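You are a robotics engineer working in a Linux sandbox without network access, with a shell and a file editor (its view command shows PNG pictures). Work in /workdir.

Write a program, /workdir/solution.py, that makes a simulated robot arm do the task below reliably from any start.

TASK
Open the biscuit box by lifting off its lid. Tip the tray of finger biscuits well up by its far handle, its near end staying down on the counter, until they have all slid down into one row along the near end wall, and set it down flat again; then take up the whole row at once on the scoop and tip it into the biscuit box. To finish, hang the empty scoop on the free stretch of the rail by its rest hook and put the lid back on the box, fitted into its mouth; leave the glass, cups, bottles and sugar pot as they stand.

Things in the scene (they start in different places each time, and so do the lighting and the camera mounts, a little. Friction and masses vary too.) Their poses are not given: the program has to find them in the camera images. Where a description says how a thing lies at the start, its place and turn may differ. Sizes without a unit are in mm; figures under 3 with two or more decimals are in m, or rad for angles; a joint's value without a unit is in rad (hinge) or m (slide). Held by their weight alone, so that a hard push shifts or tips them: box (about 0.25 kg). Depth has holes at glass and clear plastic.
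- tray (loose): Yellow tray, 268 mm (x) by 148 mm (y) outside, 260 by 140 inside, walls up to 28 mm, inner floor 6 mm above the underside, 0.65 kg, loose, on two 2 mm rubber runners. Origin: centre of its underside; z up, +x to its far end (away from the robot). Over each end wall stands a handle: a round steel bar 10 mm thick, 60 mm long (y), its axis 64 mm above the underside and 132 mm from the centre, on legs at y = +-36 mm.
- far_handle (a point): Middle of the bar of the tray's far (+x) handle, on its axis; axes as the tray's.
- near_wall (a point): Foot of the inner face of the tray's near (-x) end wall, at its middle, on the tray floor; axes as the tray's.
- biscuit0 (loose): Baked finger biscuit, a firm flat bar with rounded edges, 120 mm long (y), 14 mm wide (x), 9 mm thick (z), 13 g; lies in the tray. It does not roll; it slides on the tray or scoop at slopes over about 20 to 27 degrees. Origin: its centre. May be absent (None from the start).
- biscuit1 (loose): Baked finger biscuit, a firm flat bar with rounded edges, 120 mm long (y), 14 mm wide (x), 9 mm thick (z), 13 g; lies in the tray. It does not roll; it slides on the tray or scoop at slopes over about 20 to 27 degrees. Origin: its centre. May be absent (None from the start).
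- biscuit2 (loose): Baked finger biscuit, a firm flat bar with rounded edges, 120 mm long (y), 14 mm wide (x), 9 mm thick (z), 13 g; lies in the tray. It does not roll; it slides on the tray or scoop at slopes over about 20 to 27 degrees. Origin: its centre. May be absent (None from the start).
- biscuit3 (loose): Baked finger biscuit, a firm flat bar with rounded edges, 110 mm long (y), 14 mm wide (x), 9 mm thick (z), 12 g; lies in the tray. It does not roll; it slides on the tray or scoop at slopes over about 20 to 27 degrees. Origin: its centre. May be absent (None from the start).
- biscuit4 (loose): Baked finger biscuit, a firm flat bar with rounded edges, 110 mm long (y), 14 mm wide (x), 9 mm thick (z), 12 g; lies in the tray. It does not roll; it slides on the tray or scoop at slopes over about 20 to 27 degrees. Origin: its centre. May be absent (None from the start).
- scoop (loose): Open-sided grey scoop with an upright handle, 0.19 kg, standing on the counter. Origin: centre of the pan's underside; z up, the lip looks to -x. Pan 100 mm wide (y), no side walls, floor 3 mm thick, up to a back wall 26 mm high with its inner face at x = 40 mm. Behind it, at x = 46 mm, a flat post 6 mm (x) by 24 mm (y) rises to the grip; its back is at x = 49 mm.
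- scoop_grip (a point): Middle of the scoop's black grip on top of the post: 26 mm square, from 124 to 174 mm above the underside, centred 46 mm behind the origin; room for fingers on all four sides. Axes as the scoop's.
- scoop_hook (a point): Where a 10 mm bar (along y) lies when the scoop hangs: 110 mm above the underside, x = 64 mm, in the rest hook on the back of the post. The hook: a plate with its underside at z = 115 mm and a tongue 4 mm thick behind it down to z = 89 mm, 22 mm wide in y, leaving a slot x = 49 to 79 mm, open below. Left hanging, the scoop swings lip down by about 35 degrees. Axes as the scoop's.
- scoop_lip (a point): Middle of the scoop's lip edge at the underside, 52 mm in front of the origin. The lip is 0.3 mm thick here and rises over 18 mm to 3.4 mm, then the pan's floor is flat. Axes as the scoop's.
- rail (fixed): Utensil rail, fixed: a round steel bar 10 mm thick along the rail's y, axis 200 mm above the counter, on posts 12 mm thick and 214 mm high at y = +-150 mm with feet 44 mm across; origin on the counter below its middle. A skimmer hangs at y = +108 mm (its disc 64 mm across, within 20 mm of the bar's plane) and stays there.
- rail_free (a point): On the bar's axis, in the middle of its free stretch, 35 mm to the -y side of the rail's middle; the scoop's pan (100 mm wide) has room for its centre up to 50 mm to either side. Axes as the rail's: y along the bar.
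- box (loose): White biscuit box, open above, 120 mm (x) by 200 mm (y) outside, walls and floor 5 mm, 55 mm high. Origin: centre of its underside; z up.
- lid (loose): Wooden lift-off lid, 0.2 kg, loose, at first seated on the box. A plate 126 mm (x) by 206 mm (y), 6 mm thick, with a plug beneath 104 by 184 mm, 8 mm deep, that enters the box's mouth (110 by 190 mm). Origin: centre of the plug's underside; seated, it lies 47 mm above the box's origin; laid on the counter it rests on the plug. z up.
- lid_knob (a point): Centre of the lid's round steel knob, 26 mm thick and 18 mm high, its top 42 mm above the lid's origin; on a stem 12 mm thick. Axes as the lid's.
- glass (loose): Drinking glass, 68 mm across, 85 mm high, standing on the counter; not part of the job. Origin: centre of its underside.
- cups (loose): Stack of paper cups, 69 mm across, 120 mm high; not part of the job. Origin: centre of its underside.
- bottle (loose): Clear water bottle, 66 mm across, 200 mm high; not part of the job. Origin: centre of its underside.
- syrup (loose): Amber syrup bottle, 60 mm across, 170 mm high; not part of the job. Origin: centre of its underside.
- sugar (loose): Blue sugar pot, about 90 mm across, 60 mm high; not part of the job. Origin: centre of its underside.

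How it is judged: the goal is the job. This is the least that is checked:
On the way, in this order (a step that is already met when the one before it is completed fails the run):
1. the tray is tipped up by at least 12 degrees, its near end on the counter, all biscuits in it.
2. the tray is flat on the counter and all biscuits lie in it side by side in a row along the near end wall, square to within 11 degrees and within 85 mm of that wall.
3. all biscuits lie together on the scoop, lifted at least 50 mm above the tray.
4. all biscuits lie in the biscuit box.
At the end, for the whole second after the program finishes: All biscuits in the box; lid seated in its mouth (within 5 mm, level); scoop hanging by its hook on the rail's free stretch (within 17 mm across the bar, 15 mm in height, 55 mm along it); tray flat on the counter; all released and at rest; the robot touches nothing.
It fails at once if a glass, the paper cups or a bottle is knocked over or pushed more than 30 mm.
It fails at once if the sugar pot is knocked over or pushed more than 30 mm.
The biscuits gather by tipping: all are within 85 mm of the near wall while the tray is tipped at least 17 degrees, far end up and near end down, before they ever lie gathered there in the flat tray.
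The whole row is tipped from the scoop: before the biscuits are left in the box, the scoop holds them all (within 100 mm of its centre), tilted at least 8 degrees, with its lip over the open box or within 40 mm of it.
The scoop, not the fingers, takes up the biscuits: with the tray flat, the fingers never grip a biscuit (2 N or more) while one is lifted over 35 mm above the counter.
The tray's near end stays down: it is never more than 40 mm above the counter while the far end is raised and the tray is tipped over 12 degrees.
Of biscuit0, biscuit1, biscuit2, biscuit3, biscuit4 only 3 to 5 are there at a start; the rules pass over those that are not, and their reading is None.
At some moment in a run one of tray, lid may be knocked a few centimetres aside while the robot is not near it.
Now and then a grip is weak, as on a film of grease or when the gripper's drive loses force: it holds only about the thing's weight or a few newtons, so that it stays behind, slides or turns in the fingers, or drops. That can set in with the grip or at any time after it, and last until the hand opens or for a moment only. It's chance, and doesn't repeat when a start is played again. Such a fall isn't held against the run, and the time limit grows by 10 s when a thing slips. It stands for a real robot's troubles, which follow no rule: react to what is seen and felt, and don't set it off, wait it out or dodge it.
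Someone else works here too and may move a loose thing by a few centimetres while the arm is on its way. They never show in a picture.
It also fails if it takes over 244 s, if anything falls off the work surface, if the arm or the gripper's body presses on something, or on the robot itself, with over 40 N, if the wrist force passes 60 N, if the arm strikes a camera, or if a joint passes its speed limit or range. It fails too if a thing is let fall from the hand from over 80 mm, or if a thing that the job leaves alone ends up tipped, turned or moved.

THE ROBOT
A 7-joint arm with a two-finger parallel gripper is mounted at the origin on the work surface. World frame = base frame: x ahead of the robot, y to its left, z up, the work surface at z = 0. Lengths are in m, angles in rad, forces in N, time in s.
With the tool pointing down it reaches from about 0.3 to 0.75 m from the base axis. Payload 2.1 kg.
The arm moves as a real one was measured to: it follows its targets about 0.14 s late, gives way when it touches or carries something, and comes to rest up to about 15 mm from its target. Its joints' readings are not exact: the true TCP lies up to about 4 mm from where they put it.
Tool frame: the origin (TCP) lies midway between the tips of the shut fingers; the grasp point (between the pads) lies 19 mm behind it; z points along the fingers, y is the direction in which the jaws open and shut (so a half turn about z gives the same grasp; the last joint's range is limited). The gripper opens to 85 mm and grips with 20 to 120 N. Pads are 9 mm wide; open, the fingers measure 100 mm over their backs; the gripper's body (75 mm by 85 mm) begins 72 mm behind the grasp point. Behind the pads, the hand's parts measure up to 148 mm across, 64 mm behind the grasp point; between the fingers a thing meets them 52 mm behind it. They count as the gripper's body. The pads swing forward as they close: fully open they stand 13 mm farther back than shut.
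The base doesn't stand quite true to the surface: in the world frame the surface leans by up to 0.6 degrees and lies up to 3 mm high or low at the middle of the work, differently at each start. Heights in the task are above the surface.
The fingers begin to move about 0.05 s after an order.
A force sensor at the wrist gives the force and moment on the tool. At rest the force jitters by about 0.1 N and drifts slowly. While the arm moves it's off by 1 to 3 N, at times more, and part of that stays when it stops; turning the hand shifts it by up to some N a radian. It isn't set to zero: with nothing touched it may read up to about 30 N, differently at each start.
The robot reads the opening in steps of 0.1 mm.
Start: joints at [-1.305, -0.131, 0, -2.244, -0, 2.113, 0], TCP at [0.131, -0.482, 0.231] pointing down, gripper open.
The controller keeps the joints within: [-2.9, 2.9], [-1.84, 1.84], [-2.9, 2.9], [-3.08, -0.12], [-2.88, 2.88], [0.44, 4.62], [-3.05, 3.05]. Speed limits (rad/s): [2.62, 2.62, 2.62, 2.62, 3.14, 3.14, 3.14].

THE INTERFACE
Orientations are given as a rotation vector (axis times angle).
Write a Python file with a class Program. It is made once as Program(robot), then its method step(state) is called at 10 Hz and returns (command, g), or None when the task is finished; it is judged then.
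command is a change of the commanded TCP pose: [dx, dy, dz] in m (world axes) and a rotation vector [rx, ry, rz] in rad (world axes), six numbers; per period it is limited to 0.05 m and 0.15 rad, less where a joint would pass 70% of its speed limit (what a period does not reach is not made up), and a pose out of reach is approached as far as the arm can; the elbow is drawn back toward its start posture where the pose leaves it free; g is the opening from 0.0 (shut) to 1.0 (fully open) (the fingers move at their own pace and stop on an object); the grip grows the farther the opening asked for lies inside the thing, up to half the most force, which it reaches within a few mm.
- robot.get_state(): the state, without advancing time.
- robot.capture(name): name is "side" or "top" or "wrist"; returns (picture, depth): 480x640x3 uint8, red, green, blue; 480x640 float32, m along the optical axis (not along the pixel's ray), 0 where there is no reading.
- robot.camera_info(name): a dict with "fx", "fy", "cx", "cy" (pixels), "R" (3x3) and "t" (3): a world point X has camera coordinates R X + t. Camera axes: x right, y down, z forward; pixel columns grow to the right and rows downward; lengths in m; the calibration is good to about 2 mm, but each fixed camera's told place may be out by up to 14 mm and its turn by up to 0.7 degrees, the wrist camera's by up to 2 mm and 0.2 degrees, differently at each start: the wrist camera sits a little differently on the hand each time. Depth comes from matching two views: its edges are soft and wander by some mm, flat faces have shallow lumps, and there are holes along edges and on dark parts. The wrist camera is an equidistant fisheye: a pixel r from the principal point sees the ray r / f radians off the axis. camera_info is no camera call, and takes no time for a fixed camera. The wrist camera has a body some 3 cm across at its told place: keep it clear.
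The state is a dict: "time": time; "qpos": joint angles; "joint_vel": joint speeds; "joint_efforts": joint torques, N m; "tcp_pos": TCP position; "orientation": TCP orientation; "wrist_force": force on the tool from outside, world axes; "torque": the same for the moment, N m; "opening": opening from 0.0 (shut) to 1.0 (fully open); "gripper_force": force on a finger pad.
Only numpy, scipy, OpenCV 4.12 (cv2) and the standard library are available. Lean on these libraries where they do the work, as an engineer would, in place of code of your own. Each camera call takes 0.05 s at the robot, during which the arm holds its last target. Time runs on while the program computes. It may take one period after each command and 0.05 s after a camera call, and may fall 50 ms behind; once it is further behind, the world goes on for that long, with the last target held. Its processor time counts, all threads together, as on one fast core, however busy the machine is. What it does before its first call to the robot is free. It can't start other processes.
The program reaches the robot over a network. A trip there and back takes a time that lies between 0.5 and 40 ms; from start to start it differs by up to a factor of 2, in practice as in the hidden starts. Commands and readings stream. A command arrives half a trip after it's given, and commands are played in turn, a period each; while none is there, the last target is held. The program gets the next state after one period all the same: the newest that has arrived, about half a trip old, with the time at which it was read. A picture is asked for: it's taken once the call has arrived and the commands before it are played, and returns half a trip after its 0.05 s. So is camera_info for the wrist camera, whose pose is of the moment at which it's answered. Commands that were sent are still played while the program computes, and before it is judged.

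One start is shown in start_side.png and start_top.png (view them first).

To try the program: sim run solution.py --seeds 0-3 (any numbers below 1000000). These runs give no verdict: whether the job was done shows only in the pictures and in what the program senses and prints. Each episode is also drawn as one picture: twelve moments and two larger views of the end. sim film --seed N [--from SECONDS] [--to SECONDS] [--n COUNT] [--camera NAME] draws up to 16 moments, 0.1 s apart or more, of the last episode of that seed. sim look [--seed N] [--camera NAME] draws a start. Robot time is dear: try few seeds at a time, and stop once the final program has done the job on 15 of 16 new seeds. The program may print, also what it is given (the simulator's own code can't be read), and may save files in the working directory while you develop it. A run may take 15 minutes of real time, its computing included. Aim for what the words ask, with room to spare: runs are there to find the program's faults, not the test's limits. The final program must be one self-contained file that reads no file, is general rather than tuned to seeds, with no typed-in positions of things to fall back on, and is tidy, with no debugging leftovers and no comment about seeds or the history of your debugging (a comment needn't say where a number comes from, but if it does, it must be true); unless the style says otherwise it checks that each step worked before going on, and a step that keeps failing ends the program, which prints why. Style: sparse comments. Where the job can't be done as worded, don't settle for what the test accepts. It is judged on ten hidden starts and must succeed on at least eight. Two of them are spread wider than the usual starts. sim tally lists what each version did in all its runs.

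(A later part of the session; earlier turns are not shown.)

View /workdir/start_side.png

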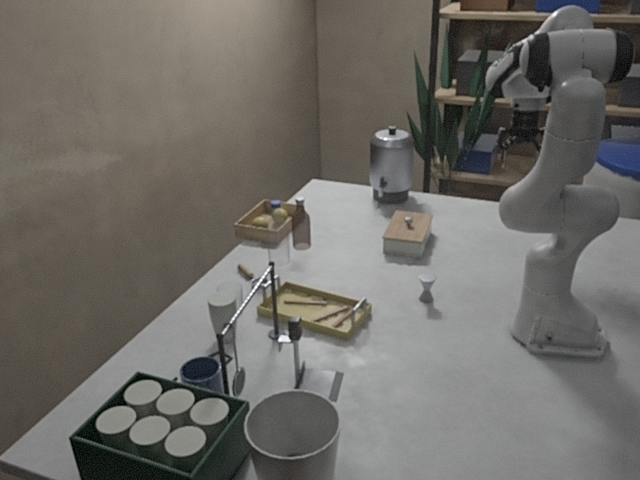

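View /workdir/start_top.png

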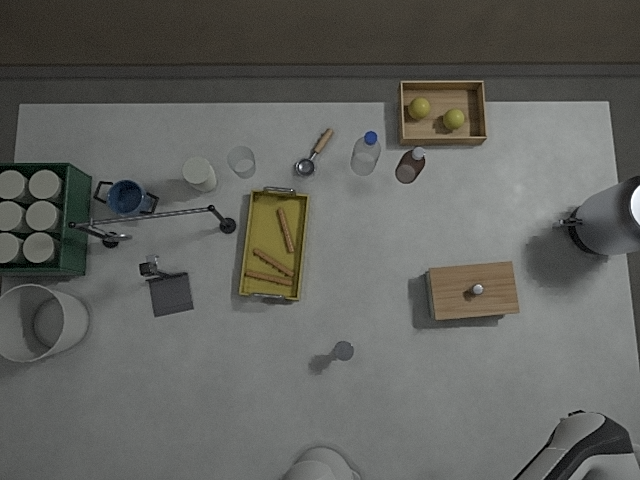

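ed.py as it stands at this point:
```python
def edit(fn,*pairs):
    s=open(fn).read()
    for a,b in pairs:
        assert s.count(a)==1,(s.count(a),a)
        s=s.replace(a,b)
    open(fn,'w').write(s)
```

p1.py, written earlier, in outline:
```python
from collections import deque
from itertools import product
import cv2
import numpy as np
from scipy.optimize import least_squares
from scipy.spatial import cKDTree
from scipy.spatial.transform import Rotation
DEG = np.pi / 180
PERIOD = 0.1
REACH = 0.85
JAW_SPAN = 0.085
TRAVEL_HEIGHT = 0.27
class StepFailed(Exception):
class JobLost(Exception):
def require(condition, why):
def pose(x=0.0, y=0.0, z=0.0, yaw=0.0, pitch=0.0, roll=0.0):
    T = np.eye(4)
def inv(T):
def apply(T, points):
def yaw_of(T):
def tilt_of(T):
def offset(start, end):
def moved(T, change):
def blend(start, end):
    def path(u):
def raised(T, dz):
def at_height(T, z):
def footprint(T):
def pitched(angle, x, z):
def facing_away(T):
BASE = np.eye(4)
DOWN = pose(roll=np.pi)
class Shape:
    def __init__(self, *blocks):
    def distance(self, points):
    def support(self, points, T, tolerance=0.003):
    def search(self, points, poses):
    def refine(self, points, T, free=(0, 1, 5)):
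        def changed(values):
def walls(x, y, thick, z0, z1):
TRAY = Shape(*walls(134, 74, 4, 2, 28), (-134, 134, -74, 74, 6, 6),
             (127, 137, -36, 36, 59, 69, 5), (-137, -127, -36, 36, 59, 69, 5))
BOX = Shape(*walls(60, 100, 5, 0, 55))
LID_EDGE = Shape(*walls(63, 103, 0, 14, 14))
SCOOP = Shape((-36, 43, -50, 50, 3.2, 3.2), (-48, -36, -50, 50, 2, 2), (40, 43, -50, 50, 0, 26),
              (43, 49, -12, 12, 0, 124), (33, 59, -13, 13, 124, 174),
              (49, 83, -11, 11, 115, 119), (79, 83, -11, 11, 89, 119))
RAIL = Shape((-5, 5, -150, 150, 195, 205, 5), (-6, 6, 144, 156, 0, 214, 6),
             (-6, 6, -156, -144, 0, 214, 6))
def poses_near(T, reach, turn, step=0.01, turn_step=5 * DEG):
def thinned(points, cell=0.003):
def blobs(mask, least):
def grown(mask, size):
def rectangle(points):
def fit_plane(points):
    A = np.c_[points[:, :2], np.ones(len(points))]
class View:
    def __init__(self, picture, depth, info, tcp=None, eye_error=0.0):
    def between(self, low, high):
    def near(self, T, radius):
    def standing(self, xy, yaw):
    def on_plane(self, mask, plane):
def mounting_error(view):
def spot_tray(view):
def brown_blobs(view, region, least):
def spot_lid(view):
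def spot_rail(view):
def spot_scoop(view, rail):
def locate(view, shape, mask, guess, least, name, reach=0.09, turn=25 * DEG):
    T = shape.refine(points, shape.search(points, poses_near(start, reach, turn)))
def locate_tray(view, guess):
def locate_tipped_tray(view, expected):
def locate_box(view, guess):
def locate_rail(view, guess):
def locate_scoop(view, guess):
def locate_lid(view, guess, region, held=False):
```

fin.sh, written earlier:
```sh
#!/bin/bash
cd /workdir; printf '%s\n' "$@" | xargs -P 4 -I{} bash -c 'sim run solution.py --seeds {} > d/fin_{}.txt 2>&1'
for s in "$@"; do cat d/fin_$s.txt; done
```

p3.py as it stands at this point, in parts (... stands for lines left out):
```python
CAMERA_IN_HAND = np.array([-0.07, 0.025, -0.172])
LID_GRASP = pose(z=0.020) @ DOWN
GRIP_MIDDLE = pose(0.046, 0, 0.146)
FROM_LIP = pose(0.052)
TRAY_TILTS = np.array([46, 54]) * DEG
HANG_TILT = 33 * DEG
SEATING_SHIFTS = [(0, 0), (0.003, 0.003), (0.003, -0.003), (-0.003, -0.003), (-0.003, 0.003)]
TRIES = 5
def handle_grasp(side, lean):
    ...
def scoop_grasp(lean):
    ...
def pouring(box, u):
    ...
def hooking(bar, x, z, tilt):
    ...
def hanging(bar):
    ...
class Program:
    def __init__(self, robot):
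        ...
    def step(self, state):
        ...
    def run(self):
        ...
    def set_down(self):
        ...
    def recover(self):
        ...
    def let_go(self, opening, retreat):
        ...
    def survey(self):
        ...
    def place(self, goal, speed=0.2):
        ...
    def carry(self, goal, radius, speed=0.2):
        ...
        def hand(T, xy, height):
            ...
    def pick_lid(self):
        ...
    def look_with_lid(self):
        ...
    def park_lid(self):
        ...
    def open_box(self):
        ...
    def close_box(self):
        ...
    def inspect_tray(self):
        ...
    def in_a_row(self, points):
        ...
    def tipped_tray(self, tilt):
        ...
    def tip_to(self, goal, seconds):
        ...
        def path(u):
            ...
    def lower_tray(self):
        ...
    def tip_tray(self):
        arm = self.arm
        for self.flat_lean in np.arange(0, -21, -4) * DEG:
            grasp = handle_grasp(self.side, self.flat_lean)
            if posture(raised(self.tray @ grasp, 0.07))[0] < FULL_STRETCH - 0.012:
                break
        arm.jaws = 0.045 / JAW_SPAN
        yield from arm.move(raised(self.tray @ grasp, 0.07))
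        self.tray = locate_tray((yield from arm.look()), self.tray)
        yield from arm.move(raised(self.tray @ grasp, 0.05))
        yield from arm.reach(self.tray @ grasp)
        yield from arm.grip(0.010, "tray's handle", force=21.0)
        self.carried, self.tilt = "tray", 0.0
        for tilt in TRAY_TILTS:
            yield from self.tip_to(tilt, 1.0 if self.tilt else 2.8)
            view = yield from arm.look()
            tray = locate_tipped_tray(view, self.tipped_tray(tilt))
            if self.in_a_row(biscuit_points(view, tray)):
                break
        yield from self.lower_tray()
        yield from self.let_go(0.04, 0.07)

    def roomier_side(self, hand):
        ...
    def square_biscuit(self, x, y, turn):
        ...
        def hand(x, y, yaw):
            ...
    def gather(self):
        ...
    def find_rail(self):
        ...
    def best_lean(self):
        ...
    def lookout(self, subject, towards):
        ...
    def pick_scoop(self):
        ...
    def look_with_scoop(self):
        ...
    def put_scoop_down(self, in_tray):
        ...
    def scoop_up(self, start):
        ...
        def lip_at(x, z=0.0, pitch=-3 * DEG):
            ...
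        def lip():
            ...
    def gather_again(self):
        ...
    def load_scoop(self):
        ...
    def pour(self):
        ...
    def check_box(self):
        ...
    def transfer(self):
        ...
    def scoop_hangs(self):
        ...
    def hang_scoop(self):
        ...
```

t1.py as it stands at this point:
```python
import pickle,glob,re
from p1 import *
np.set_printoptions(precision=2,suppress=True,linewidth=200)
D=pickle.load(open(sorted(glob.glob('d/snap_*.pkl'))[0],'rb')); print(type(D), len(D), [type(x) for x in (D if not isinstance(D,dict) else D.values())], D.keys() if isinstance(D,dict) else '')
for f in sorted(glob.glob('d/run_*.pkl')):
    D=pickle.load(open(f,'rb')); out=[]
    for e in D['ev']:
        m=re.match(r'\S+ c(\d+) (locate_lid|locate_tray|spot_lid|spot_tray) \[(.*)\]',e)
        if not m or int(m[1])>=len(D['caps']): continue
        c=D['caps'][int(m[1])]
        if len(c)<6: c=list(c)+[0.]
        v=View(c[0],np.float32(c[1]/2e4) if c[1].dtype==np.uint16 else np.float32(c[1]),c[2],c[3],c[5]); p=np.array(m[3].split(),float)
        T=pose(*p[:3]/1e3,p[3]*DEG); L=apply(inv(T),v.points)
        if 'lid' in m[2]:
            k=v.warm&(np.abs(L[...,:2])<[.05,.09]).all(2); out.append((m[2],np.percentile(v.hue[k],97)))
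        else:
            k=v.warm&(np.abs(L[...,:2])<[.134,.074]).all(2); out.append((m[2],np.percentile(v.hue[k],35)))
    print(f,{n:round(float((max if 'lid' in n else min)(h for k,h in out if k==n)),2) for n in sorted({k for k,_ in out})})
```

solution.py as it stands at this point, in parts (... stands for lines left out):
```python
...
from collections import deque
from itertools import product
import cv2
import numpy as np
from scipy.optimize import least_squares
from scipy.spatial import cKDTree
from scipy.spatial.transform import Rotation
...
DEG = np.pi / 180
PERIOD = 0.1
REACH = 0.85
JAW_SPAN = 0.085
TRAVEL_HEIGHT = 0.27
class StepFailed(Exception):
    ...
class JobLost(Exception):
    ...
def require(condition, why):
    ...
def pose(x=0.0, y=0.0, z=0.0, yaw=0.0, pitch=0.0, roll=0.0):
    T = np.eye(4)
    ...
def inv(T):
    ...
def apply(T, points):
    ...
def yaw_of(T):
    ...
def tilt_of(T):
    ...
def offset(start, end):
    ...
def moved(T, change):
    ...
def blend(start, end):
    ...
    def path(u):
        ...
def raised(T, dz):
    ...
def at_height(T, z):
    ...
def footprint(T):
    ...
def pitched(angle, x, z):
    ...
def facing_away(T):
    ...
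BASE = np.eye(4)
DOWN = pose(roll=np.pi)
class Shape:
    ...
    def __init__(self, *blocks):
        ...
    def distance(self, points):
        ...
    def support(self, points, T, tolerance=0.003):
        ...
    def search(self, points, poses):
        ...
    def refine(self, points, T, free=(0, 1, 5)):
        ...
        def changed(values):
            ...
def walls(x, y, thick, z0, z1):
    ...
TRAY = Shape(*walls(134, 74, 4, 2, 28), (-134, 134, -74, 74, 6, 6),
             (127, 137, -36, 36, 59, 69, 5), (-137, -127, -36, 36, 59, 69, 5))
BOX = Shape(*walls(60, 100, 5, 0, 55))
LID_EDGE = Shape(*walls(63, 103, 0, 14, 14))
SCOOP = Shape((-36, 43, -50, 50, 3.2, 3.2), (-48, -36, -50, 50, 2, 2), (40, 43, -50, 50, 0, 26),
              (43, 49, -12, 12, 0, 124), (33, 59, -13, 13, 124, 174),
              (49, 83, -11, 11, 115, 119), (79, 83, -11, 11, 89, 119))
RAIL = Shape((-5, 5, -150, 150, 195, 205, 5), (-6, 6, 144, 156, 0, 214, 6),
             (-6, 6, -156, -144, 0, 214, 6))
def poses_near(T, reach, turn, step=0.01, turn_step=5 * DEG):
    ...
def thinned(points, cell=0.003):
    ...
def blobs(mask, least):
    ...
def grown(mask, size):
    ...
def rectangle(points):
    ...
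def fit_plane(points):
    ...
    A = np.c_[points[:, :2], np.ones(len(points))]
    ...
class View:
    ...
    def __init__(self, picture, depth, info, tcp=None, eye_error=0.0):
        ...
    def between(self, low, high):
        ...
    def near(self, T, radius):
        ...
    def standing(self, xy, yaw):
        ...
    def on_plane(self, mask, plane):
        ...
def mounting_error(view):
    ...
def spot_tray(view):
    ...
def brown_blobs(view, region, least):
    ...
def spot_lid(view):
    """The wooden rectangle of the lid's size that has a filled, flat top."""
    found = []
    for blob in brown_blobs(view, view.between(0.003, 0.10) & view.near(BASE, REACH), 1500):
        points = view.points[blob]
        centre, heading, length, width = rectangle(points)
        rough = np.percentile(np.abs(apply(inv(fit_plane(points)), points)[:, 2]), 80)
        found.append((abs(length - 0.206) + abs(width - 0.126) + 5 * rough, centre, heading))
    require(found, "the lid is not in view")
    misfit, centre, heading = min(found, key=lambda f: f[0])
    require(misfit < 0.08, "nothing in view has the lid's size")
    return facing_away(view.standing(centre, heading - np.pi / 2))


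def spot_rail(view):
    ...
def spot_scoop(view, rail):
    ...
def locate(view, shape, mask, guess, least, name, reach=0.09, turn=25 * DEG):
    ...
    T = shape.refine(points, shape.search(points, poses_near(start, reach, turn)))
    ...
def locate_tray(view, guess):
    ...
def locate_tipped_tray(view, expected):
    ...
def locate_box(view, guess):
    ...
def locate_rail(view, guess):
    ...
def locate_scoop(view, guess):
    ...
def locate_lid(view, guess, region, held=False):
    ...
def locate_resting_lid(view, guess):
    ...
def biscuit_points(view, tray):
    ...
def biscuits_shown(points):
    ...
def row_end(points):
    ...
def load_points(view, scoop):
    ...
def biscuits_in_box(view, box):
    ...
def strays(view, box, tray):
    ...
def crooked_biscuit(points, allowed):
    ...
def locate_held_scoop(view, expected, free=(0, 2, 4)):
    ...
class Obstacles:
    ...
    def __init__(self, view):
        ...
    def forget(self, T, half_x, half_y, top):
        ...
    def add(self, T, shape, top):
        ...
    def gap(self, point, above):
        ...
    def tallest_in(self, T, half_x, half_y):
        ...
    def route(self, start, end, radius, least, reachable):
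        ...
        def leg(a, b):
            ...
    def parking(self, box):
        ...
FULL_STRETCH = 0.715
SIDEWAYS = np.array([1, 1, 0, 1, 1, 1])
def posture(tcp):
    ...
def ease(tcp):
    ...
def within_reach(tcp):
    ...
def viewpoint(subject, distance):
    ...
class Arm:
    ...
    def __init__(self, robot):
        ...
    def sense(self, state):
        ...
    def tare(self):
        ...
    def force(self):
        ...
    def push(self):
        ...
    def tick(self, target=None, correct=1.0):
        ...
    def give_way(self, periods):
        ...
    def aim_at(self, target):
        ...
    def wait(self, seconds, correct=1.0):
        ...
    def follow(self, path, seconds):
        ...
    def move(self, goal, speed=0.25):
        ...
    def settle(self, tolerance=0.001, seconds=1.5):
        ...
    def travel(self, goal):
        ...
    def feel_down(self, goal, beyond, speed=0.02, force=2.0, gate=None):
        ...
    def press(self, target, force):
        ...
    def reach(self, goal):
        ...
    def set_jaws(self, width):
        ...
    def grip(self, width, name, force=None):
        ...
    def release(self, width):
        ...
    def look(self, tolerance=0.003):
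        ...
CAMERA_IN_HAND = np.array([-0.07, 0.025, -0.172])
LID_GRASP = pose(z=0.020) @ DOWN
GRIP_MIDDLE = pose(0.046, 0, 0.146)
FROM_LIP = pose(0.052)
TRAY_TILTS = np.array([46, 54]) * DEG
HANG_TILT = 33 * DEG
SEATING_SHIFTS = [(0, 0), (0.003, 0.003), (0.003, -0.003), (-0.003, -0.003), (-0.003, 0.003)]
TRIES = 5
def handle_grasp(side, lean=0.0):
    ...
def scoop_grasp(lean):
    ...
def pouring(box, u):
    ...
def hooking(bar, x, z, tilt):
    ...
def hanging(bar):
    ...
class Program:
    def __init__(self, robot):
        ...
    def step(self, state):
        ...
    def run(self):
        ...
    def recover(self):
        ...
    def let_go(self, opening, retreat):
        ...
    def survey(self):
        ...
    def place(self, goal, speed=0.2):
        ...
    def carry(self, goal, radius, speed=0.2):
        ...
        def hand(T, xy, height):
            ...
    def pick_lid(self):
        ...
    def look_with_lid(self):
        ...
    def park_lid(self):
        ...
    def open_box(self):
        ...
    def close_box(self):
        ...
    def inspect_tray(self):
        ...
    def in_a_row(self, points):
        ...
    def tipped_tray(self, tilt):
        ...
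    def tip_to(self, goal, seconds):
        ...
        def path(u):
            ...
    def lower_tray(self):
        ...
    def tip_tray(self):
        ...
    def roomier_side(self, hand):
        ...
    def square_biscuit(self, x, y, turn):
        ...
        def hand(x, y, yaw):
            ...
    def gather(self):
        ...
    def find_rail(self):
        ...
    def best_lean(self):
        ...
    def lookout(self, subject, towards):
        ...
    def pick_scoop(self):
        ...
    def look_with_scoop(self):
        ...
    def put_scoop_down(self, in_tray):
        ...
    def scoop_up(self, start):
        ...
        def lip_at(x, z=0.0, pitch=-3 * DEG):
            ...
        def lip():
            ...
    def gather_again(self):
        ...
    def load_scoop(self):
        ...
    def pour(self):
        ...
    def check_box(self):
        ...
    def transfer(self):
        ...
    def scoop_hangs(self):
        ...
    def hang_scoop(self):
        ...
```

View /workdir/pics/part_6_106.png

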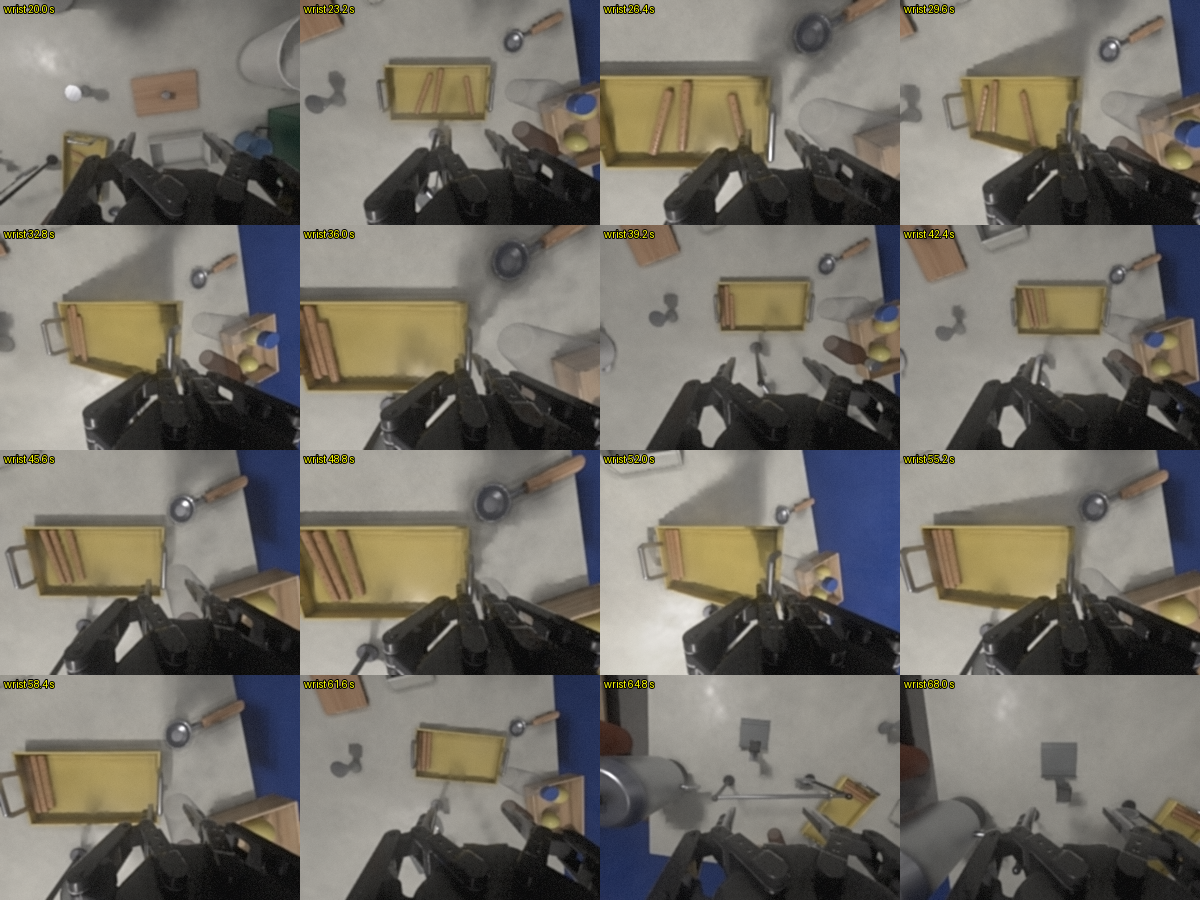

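```bash
cd /workdir && python3 - <<'E'
from ed import edit
edit('p3.py',
('''        for self.flat_lean in np.arange(0, -21, -4) * DEG:
            grasp = handle_grasp(self.side, self.flat_lean)
            if posture(raised(self.tray @ grasp, 0.07))[0] < FULL_STRETCH - 0.012:
                break
''','''        for lean in np.arange(0, -21, -4) * DEG:
            grasp = handle_grasp(self.side, lean)
            if posture(raised(self.tray @ grasp, 0.07))[0] < FULL_STRETCH - 0.012:
                break
        self.flat_lean = lean
'''))
import numpy as np
L=np.load('d/lay.npy'); print(np.sort(np.hypot(L[:,1,0],L[:,1,1])).round(2))
E
cat p1.py p2.py p3.py > solution.py; awk 'length>115{print FILENAME":"FNR": "length}' solution.py; ./fin.sh 104 108 109 110
```

```text
[0.5  0.51 0.52 0.53 0.53 0.55 0.55 0.55 0.57 0.57 0.59 0.6  0.62 0.62
 0.62 0.62 0.62 0.62 0.63 0.63 0.64 0.64 0.65 0.65 0.65 0.65 0.66 0.66
 0.66 0.68 0.69 0.71 0.72 0.72 0.73 0.73]
seed 104: ran (133.53 s, 4.38 s of it while the program computed)
  peaks (forces smoothed over 0.04 s; joint_speed as a share of its limit): {'wrist_N': 5.94, 'joint_speed': 0.57}; upsets: ['tray knocked at 27.4 s']
  printed:
    gather, try 1: the thing slipped out of the fingers
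    The biscuits are in the closed box and the scoop hangs on the rail.
seed 104 drawn, picture: /workdir/pics/film_86_104.png
1 run
seed 108: ran (120.57 s, 4.18 s of it while the program computed)
  peaks (forces smoothed over 0.04 s; joint_speed as a share of its limit): {'wrist_N': 8.04, 'joint_speed': 0.45}; upsets: ['tray knocked at 46.8 s']
  printed:
    The biscuits are in the closed box and the scoop hangs on the rail.
seed 108 drawn, picture: /workdir/pics/film_83_108.png
1 run
seed 109: ran (119.16 s, 3.92 s of it while the program computed)
  peaks (forces smoothed over 0.04 s; joint_speed as a share of its limit): {'wrist_N': 9.68, 'joint_speed': 0.52}
  printed:
    The biscuits are in the closed box and the scoop hangs on the rail.
seed 109 drawn, picture: /workdir/pics/film_85_109.png
1 run
seed 110: ran (135.22 s, 4.37 s of it while the program computed)
  peaks (forces smoothed over 0.04 s; joint_speed as a share of its limit): {'wrist_N': 9.66, 'joint_speed': 0.5}; upsets: ['lid knocked at 42.4 s']
  printed:
    open_box, try 1: the grip has gone weak
    The biscuits are in the closed box and the scoop hangs on the rail.
seed 110 drawn, picture: /workdir/pics/film_84_110.png
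1 run
```

```bash
cd /workdir && ./fin.sh 111 112 113 114; ./fin.sh 115 116 117 118
```

```text
seed 111: ran (119.97 s, 3.91 s of it while the program computed)
  peaks (forces smoothed over 0.04 s; joint_speed as a share of its limit): {'wrist_N': 8.64, 'joint_speed': 0.53}; upsets: ['tray knocked at 11.2 s']
  printed:
    The biscuits are in the closed box and the scoop hangs on the rail.
seed 111 drawn, picture: /workdir/pics/film_88_111.png
1 run
seed 112: ran (124.01 s, 4.21 s of it while the program computed)
  peaks (forces smoothed over 0.04 s; joint_speed as a share of its limit): {'wrist_N': 4.86, 'joint_speed': 0.58}; upsets: ['tray knocked at 46.7 s']
  printed:
    The biscuits are in the closed box and the scoop hangs on the rail.
seed 112 drawn, picture: /workdir/pics/film_89_112.png
1 run
seed 113: ran (120.07 s, 4.13 s of it while the program computed)
  peaks (forces smoothed over 0.04 s; joint_speed as a share of its limit): {'wrist_N': 7.2, 'joint_speed': 0.53}
  printed:
    The biscuits are in the closed box and the scoop hangs on the rail.
seed 113 drawn, picture: /workdir/pics/film_90_113.png
1 run
seed 114: ran (126.47 s, 4.12 s of it while the program computed)
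  peaks (forces smoothed over 0.04 s; joint_speed as a share of its limit): {'wrist_N': 8.02, 'joint_speed': 0.51}; upsets: ['tray knocked at 7.7 s']
  printed:
    The biscuits are in the closed box and the scoop hangs on the rail.
seed 114 drawn, picture: /workdir/pics/film_87_114.png
1 run
seed 115: ran (124.27 s, 4.14 s of it while the program computed)
  peaks (forces smoothed over 0.04 s; joint_speed as a share of its limit): {'wrist_N': 8.93, 'joint_speed': 0.6}; upsets: ['tray knocked at 38.5 s']
  printed:
    The biscuits are in the closed box and the scoop hangs on the rail.
seed 115 drawn, picture: /workdir/pics/film_94_115.png
1 run
seed 116: ran (129.9 s, 4.74 s of it while the program computed)
  peaks (forces smoothed over 0.04 s; joint_speed as a share of its limit): {'wrist_N': 6.37, 'joint_speed': 0.52}; upsets: ['lid knocked at 41.0 s']
  printed:
    transfer, try 1: the grip has gone weak
    On the way down, the thing slipped out of the fingers.
    The biscuits are in the closed box and the scoop hangs on the rail.
seed 116 drawn, picture: /workdir/pics/film_92_116.png
1 run
seed 117: ran (125.74 s, 4.33 s of it while the program computed)
  peaks (forces smoothed over 0.04 s; joint_speed as a share of its limit): {'wrist_N': 5.53, 'joint_speed': 0.62}; upsets: ['tray knocked at 43.2 s']
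  printed:
    The biscuits are in the closed box and the scoop hangs on the rail.
seed 117 drawn, picture: /workdir/pics/film_91_117.png
1 run
seed 118: ran (120.54 s, 3.68 s of it while the program computed)
  peaks (forces smoothed over 0.04 s; joint_speed as a share of its limit): {'wrist_N': 8.19, 'joint_speed': 0.61}; upsets: ['tray knocked at 20.4 s']
  printed:
    The biscuits are in the closed box and the scoop hangs on the rail.
seed 118 drawn, picture: /workdir/pics/film_93_118.png
1 run
```

```bash
cd /workdir && ./fin.sh 119 120 121 122 123; cat > ends.py <<'E'
import sys,glob,cv2,numpy as np,os
I=[]
for s in sys.argv[1:]:
    im=cv2.imread(max(glob.glob(f'pics/film_*_{s}.png'),key=os.path.getmtime))
    t=np.hstack([cv2.resize(im[450:675,900:1200],(400,300)),cv2.resize(im[675:,600:],(400,300))]); t=np.clip(t*1.25,0,255).astype('u1')
    cv2.putText(t,s,(330,30),0,1,(0,0,255),2); I.append(t)
cv2.imwrite('m.png',np.vstack([np.hstack(I[i:i+2]) for i in range(0,len(I),2)]))
E
python3 ends.py 108 109 110 111 112 113 114 115; cp m.png m1.png; python3 ends.py 116 117 118 119 120 121 122 123
```

View /workdir/m1.png

View /workdir/m.png

```text
seed 119: ran (122.66 s, 4.11 s of it while the program computed)
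  peaks (forces smoothed over 0.04 s; joint_speed as a share of its limit): {'wrist_N': 9.97, 'joint_speed': 0.47}; upsets: ['lid knocked at 33.8 s']
  printed:
    The biscuits are in the closed box and the scoop hangs on the rail.
seed 119 drawn, picture: /workdir/pics/film_96_119.png
1 run
seed 120: ran (125.32 s, 3.89 s of it while the program computed)
  peaks (forces smoothed over 0.04 s; joint_speed as a share of its limit): {'wrist_N': 6.98, 'joint_speed': 0.61}
  printed:
    The biscuits are in the closed box and the scoop hangs on the rail.
seed 120 drawn, picture: /workdir/pics/film_95_120.png
1 run
seed 121: ran (132.51 s, 4.7 s of it while the program computed)
  peaks (forces smoothed over 0.04 s; joint_speed as a share of its limit): {'wrist_N': 10.75, 'joint_speed': 0.54}; upsets: ['tray knocked at 50.8 s']
  printed:
    transfer, try 1: the thing slipped out of the fingers
    The biscuits are in the closed box and the scoop hangs on the rail.
seed 121 drawn, picture: /workdir/pics/film_97_121.png
1 run
seed 122: ran (19.66 s, 0.3 s of it while the program computed)
  peaks (forces smoothed over 0.04 s; joint_speed as a share of its limit): {'wrist_N': 1.46, 'joint_speed': 0.31}
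  printed:
    open_box, try 1: the lid is not where it was
    open_box, try 2: the lid is not where it was
    open_box, try 3: the lid is not where it was
    open_box, try 4: the lid is not where it was
    open_box, try 5: the lid is not where it was
    Giving up: open_box keeps failing.
seed 122 drawn, picture: /workdir/pics/film_98_122.png
1 run
seed 123: ran (117.57 s, 3.62 s of it while the program computed)
  peaks (forces smoothed over 0.04 s; joint_speed as a share of its limit): {'wrist_N': 8.56, 'joint_speed': 0.56}; upsets: ['lid knocked at 48.2 s']
  printed:
    The biscuits are in the closed box and the scoop hangs on the rail.
seed 123 drawn, picture: /workdir/pics/film_99_123.png
1 run
```

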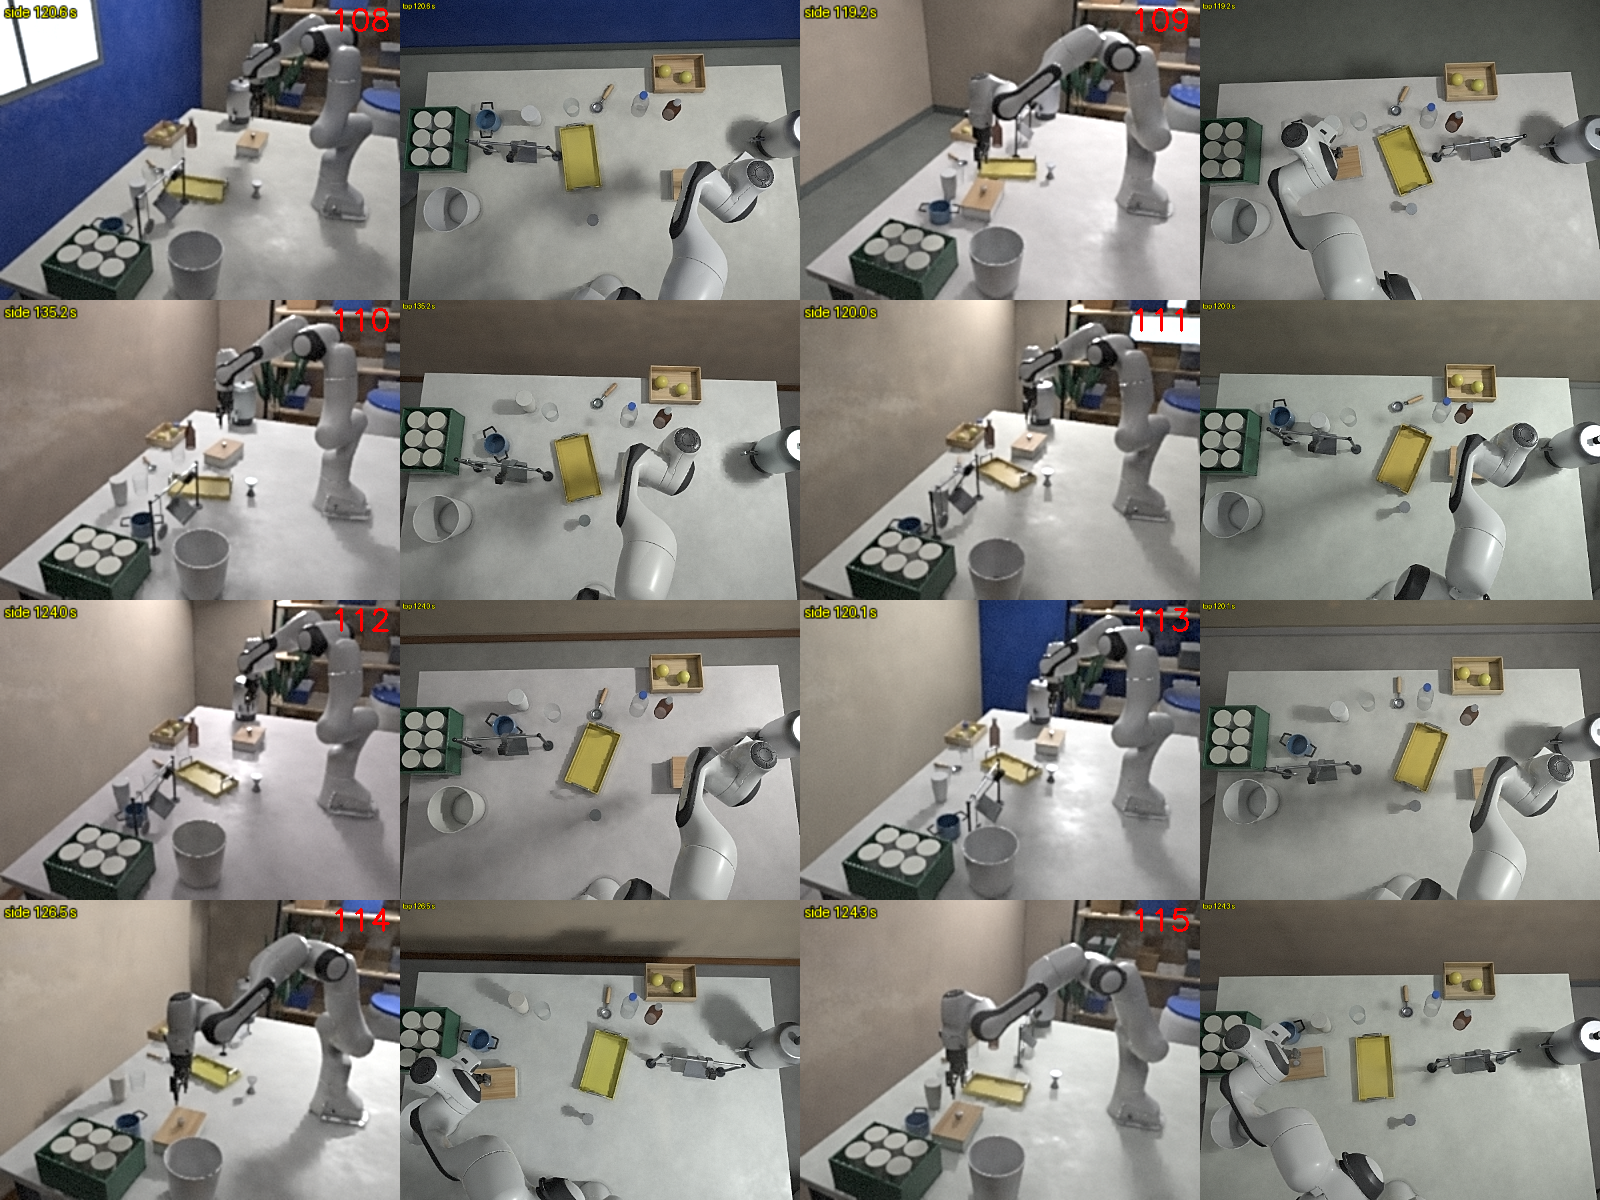

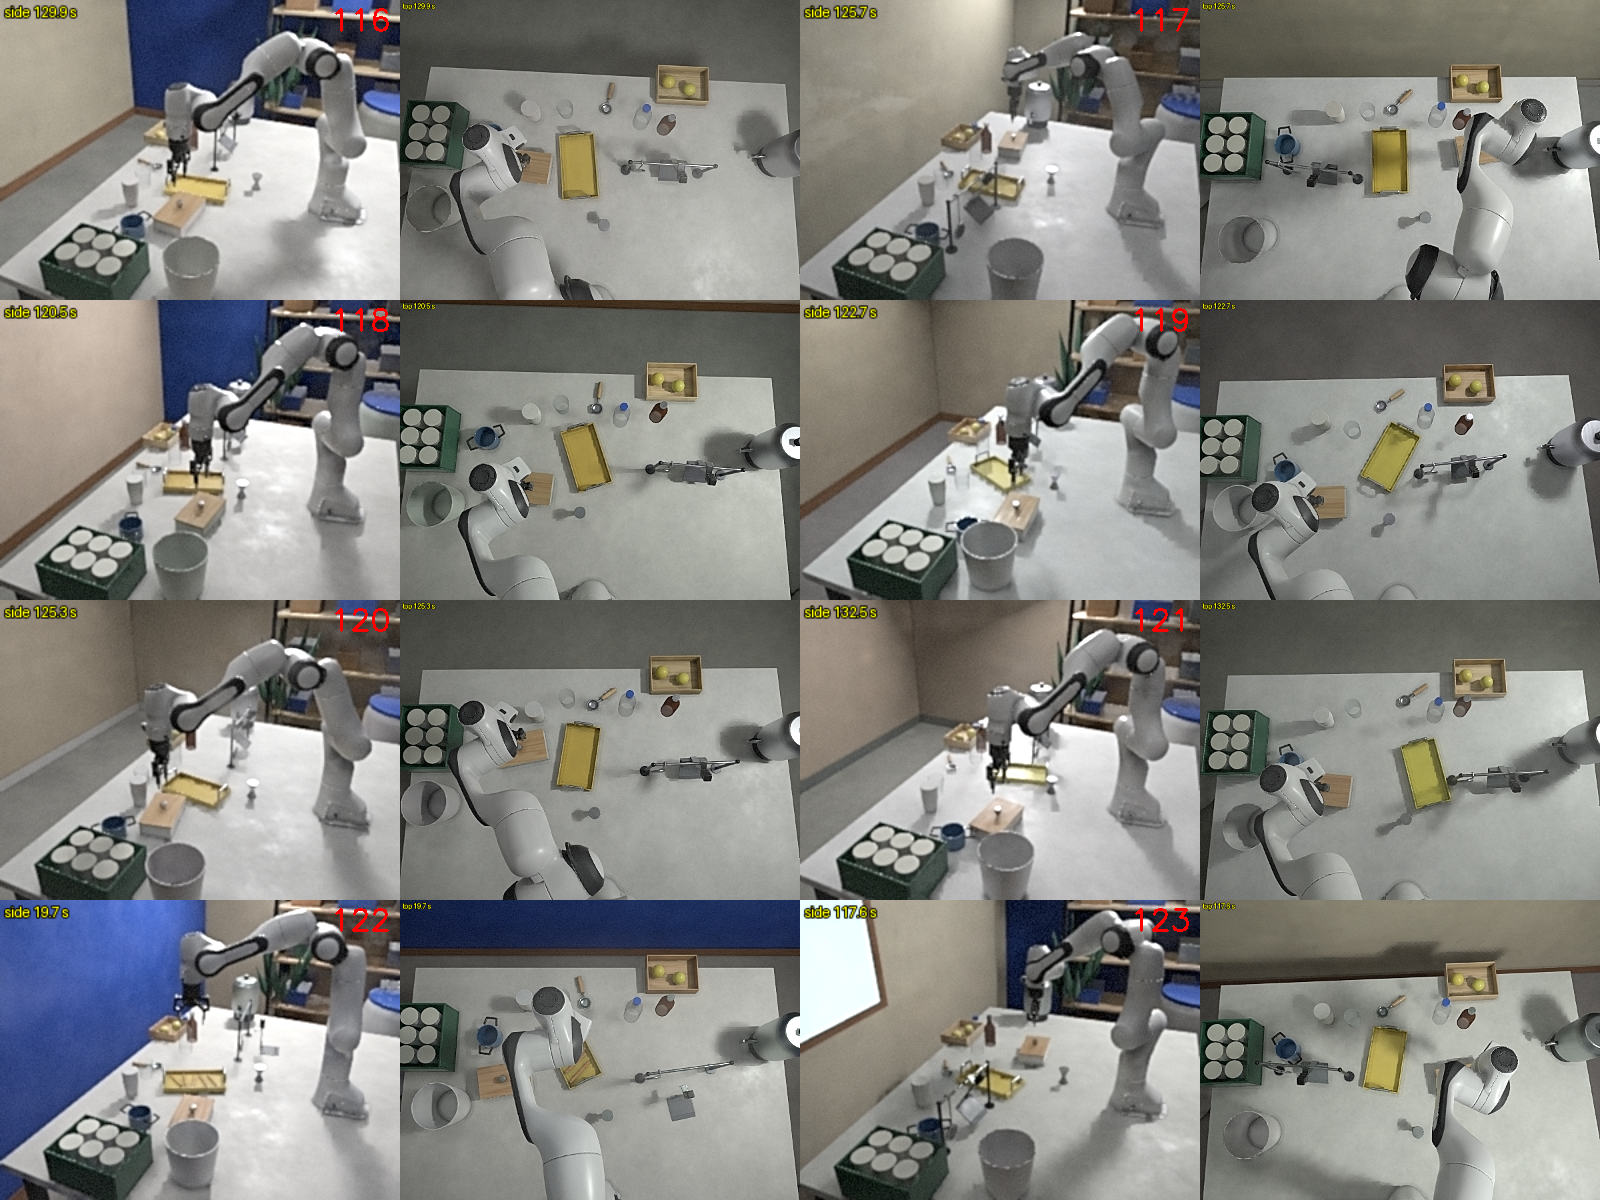

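```bash
cd /workdir && cp solution.py d/v15.py && cat > d/s122.py <<'E'
import pickle
class Program:
    def __init__(s,r): s.r=r
    def step(s,st):
        pickle.dump([(*s.r.capture('top'),s.r.camera_info('top'))],open('d/snap_z122.pkl','wb'))
E
sim run d/s122.py --seeds 122 | head -1; cat > t3.py <<'E'
import pickle,glob
from p1 import *
np.set_printoptions(precision=3,suppress=True,linewidth=200)
for f in sorted(glob.glob('d/snap_*.pkl')):
    c=pickle.load(open(f,'rb'))[0]; v=View(*c[:3]); o=[]
    for blob in brown_blobs(v, v.between(0.003, 0.10) & v.near(BASE, REACH), 1500):
        p=v.points[blob]; ce,h,l,w=rectangle(p); r=np.percentile(np.abs(apply(inv(fit_plane(p)), p)[:, 2]), 80)
        o.append((abs(l-.206)+abs(w-.126)+5*r,l,w,r,np.median(v.height[blob]),np.median(v.hue[blob])))
    print(f[-8:],*np.array(sorted(o)))
h=cv2.applyColorMap(np.uint8(np.clip((v.hue-0.3)/0.7,0,1)*255),cv2.COLORMAP_JET); h[~(v.warm&v.between(.003,.1))]=0
cv2.imwrite('m.png',np.hstack([c[0][...,::-1],h]))
E
python3 t3.py
```

View /workdir/m.png

```text
seed 122: ran (1.35 s)
3262.pkl [0.039 0.22  0.14  0.002 0.06  0.464] [0.132 0.28  0.16  0.005 0.007 0.845]
9695.pkl [0.038 0.221 0.137 0.002 0.061 0.555] [0.134 0.281 0.16  0.005 0.008 0.764]
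8047.pkl [0.031 0.217 0.135 0.002 0.061 0.548]
5499.pkl [0.044 0.221 0.142 0.003 0.06  0.541] [0.066 0.172 0.138 0.004 0.01  0.663]
8935.pkl [0.031 0.218 0.134 0.002 0.061 0.518] [0.133 0.279 0.161 0.005 0.007 0.774]
0037.pkl [0.044 0.223 0.141 0.003 0.061 0.533] [0.137 0.282 0.163 0.005 0.007 0.866]
3087.pkl [0.037 0.219 0.138 0.002 0.061 0.576]
0173.pkl [0.035 0.222 0.133 0.002 0.061 0.568] [0.132 0.278 0.161 0.005 0.008 0.747]
3967.pkl [0.024 0.217 0.127 0.002 0.061 0.456] [0.133 0.28  0.159 0.005 0.007 0.783]
6905.pkl [0.024 0.215 0.13  0.002 0.061 0.513]
0172.pkl [0.029 0.22  0.129 0.002 0.061 0.439] [0.129 0.277 0.158 0.005 0.009 0.692]
0064.pkl [0.044 0.221 0.141 0.003 0.061 0.574] [0.085 0.154 0.138 0.004 0.011 0.683]
0629.pkl [0.036 0.22  0.134 0.003 0.06  0.582]
3944.pkl [0.035 0.214 0.139 0.003 0.06  0.529] [0.132 0.281 0.157 0.005 0.009 0.728]
9587.pkl [0.033 0.22  0.131 0.003 0.061 0.546]
4023.pkl [0.042 0.22  0.141 0.002 0.06  0.532] [0.135 0.281 0.16  0.005 0.007 0.845]
3400.pkl [0.044 0.23  0.134 0.002 0.061 0.485] [0.133 0.28  0.16  0.005 0.008 0.66 ]
3516.pkl [0.034 0.219 0.135 0.002 0.061 0.494]
3345.pkl [0.04  0.225 0.136 0.002 0.061 0.558] [0.136 0.28  0.161 0.006 0.008 0.726]
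9319.pkl [0.028 0.214 0.133 0.003 0.06  0.568] [0.093 0.134 0.127 0.004 0.01  0.703]
2025.pkl [0.034 0.221 0.134 0.002 0.061 0.572] [0.137 0.282 0.161 0.005 0.007 0.811]
2069.pkl [0.038 0.222 0.134 0.003 0.061 0.468]
7884.pkl [0.042 0.225 0.136 0.003 0.061 0.511] [0.13  0.276 0.16  0.005 0.009 0.737]
5610.pkl [0.026 0.215 0.133 0.002 0.061 0.544] [0.126 0.273 0.159 0.005 0.009 0.773]
4005.pkl [0.033 0.222 0.131 0.002 0.061 0.538]
0846.pkl [0.035 0.222 0.132 0.002 0.061 0.506] [0.128 0.275 0.159 0.005 0.008 0.885]
2758.pkl [0.03  0.214 0.136 0.002 0.06  0.54 ] [0.132 0.279 0.159 0.005 0.007 0.755]
7320.pkl [0.04  0.215 0.144 0.003 0.061 0.529] [0.135 0.281 0.161 0.005 0.008 0.867]
3189.pkl [0.019 0.211 0.128 0.002 0.061 0.519] [0.129 0.28  0.157 0.005 0.008 0.907]
4964.pkl [0.031 0.22  0.131 0.003 0.06  0.473] [0.096 0.138 0.132 0.004 0.009 0.646]
9141.pkl [0.035 0.212 0.141 0.003 0.061 0.527] [0.132 0.28  0.159 0.005 0.008 0.719]
9988.pkl [0.038 0.22  0.137 0.003 0.061 0.519] [0.138 0.282 0.16  0.005 0.007 0.82 ]
7491.pkl [0.038 0.222 0.134 0.003 0.061 0.473] [0.132 0.28  0.16  0.005 0.008 0.787]
8505.pkl [0.038 0.22  0.136 0.003 0.061 0.631] [0.133 0.279 0.16  0.005 0.008 0.756]
9910.pkl [0.036 0.219 0.137 0.002 0.06  0.526] [0.132 0.28  0.159 0.005 0.007 0.804]
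0873.pkl [0.035 0.217 0.136 0.003 0.061 0.502] [0.132 0.278 0.161 0.005 0.008 0.719]
z122.pkl [0.031 0.21  0.133 0.004 0.01  0.666] [0.04  0.225 0.134 0.003 0.061 0.501]
```

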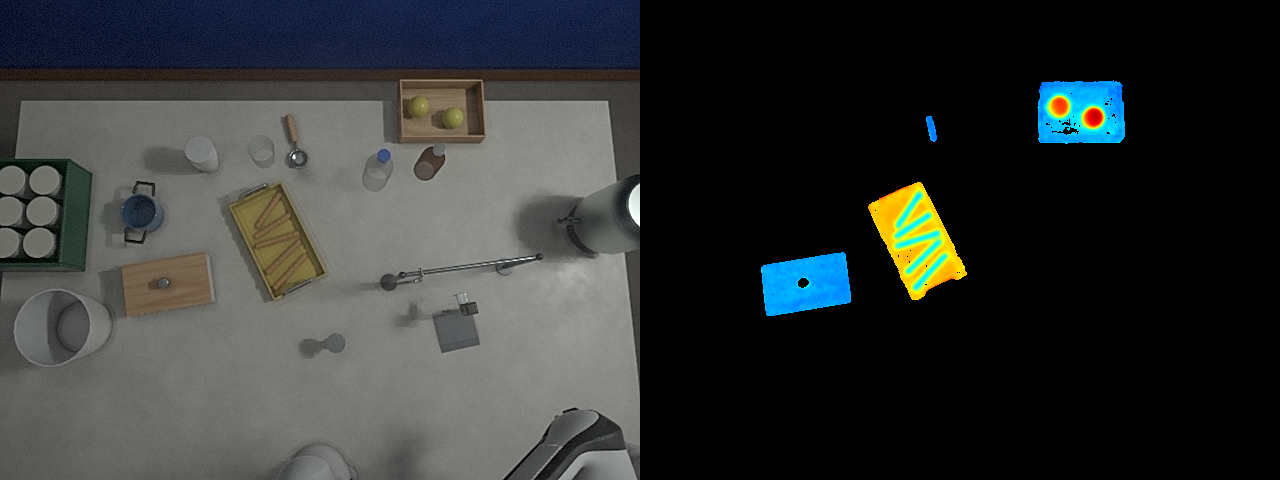

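```bash
cd /workdir && python3 - <<'E'
from ed import edit
edit('p1.py',('brown_blobs(view, view.between(0.003, 0.10) & view.near(BASE, REACH), 1500)','brown_blobs(view, view.between(0.04, 0.10) & view.near(BASE, REACH), 1500)'),
('"""The wooden rectangle of the lid\'s size that has a filled, flat top."""','"""The flat wooden rectangle of the lid\'s size at the height of the box\'s top."""'))
E
cat p1.py p2.py p3.py > solution.py; diff d/v15.py solution.py; python3 - <<'E'
import pickle,glob,sys
sys.path.insert(0,'d')
from p1 import *
import v15
np.set_printoptions(precision=1,suppress=True,linewidth=200)
o=[]
for f in sorted(glob.glob('d/snap_*.pkl')):
    v=View(*pickle.load(open(f,'rb'))[0][:3]); o.append(np.abs(offset(spot_lid(v),v15.spot_lid(v))*([1e3]*3+[1/DEG]*3)).max())
print(np.array(o))
E
./fin.sh 122 124 125 126
```

```text
300c300
<     """The wooden rectangle of the lid's size that has a filled, flat top."""
---
>     """The flat wooden rectangle of the lid's size at the height of the box's top."""
302c302
<     for blob in brown_blobs(view, view.between(0.003, 0.10) & view.near(BASE, REACH), 1500):
---
>     for blob in brown_blobs(view, view.between(0.04, 0.10) & view.near(BASE, REACH), 1500):
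[  5.1   4.5   4.    7.    2.2   5.7   5.    6.    1.9   2.3   4.6   5.2   4.7   5.6   3.6   5.6   7.3   3.3   6.    4.3   5.7   5.5   3.9   2.1   4.7   5.8   2.6   5.9   0.    3.7   6.3   3.7   5.8
   4.5   3.6   2.4 259.4]
seed 122: ran (123.69 s, 4.06 s of it while the program computed)
  peaks (forces smoothed over 0.04 s; joint_speed as a share of its limit): {'wrist_N': 10.21, 'joint_speed': 0.63}; upsets: ['lid knocked at 32.7 s']
  printed:
    The biscuits are in the closed box and the scoop hangs on the rail.
seed 122 drawn, picture: /workdir/pics/film_102_122.png
1 run
seed 124: ran (121.6 s, 3.96 s of it while the program computed)
  peaks (forces smoothed over 0.04 s; joint_speed as a share of its limit): {'wrist_N': 5.82, 'joint_speed': 0.62}; upsets: ['lid knocked at 22.2 s']
  printed:
    The biscuits are in the closed box and the scoop hangs on the rail.
seed 124 drawn, picture: /workdir/pics/film_104_124.png
1 run
seed 125: ran (121.78 s, 4.05 s of it while the program computed)
  peaks (forces smoothed over 0.04 s; joint_speed as a share of its limit): {'wrist_N': 9.01, 'joint_speed': 0.5}
  printed:
    The biscuits are in the closed box and the scoop hangs on the rail.
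seed 125 drawn, picture: /workdir/pics/film_103_125.png
1 run
seed 126: ran (141.03 s, 4.77 s of it while the program computed)
  peaks (forces smoothed over 0.04 s; joint_speed as a share of its limit): {'wrist_N': 8.33, 'joint_speed': 0.51}; upsets: ['tray knocked at 35.6 s']
  printed:
    gather, try 1: the biscuits do not lie in one row at the near wall
    The biscuits are in the closed box and the scoop hangs on the rail.
seed 126 drawn, picture: /workdir/pics/film_101_126.png
1 run
```

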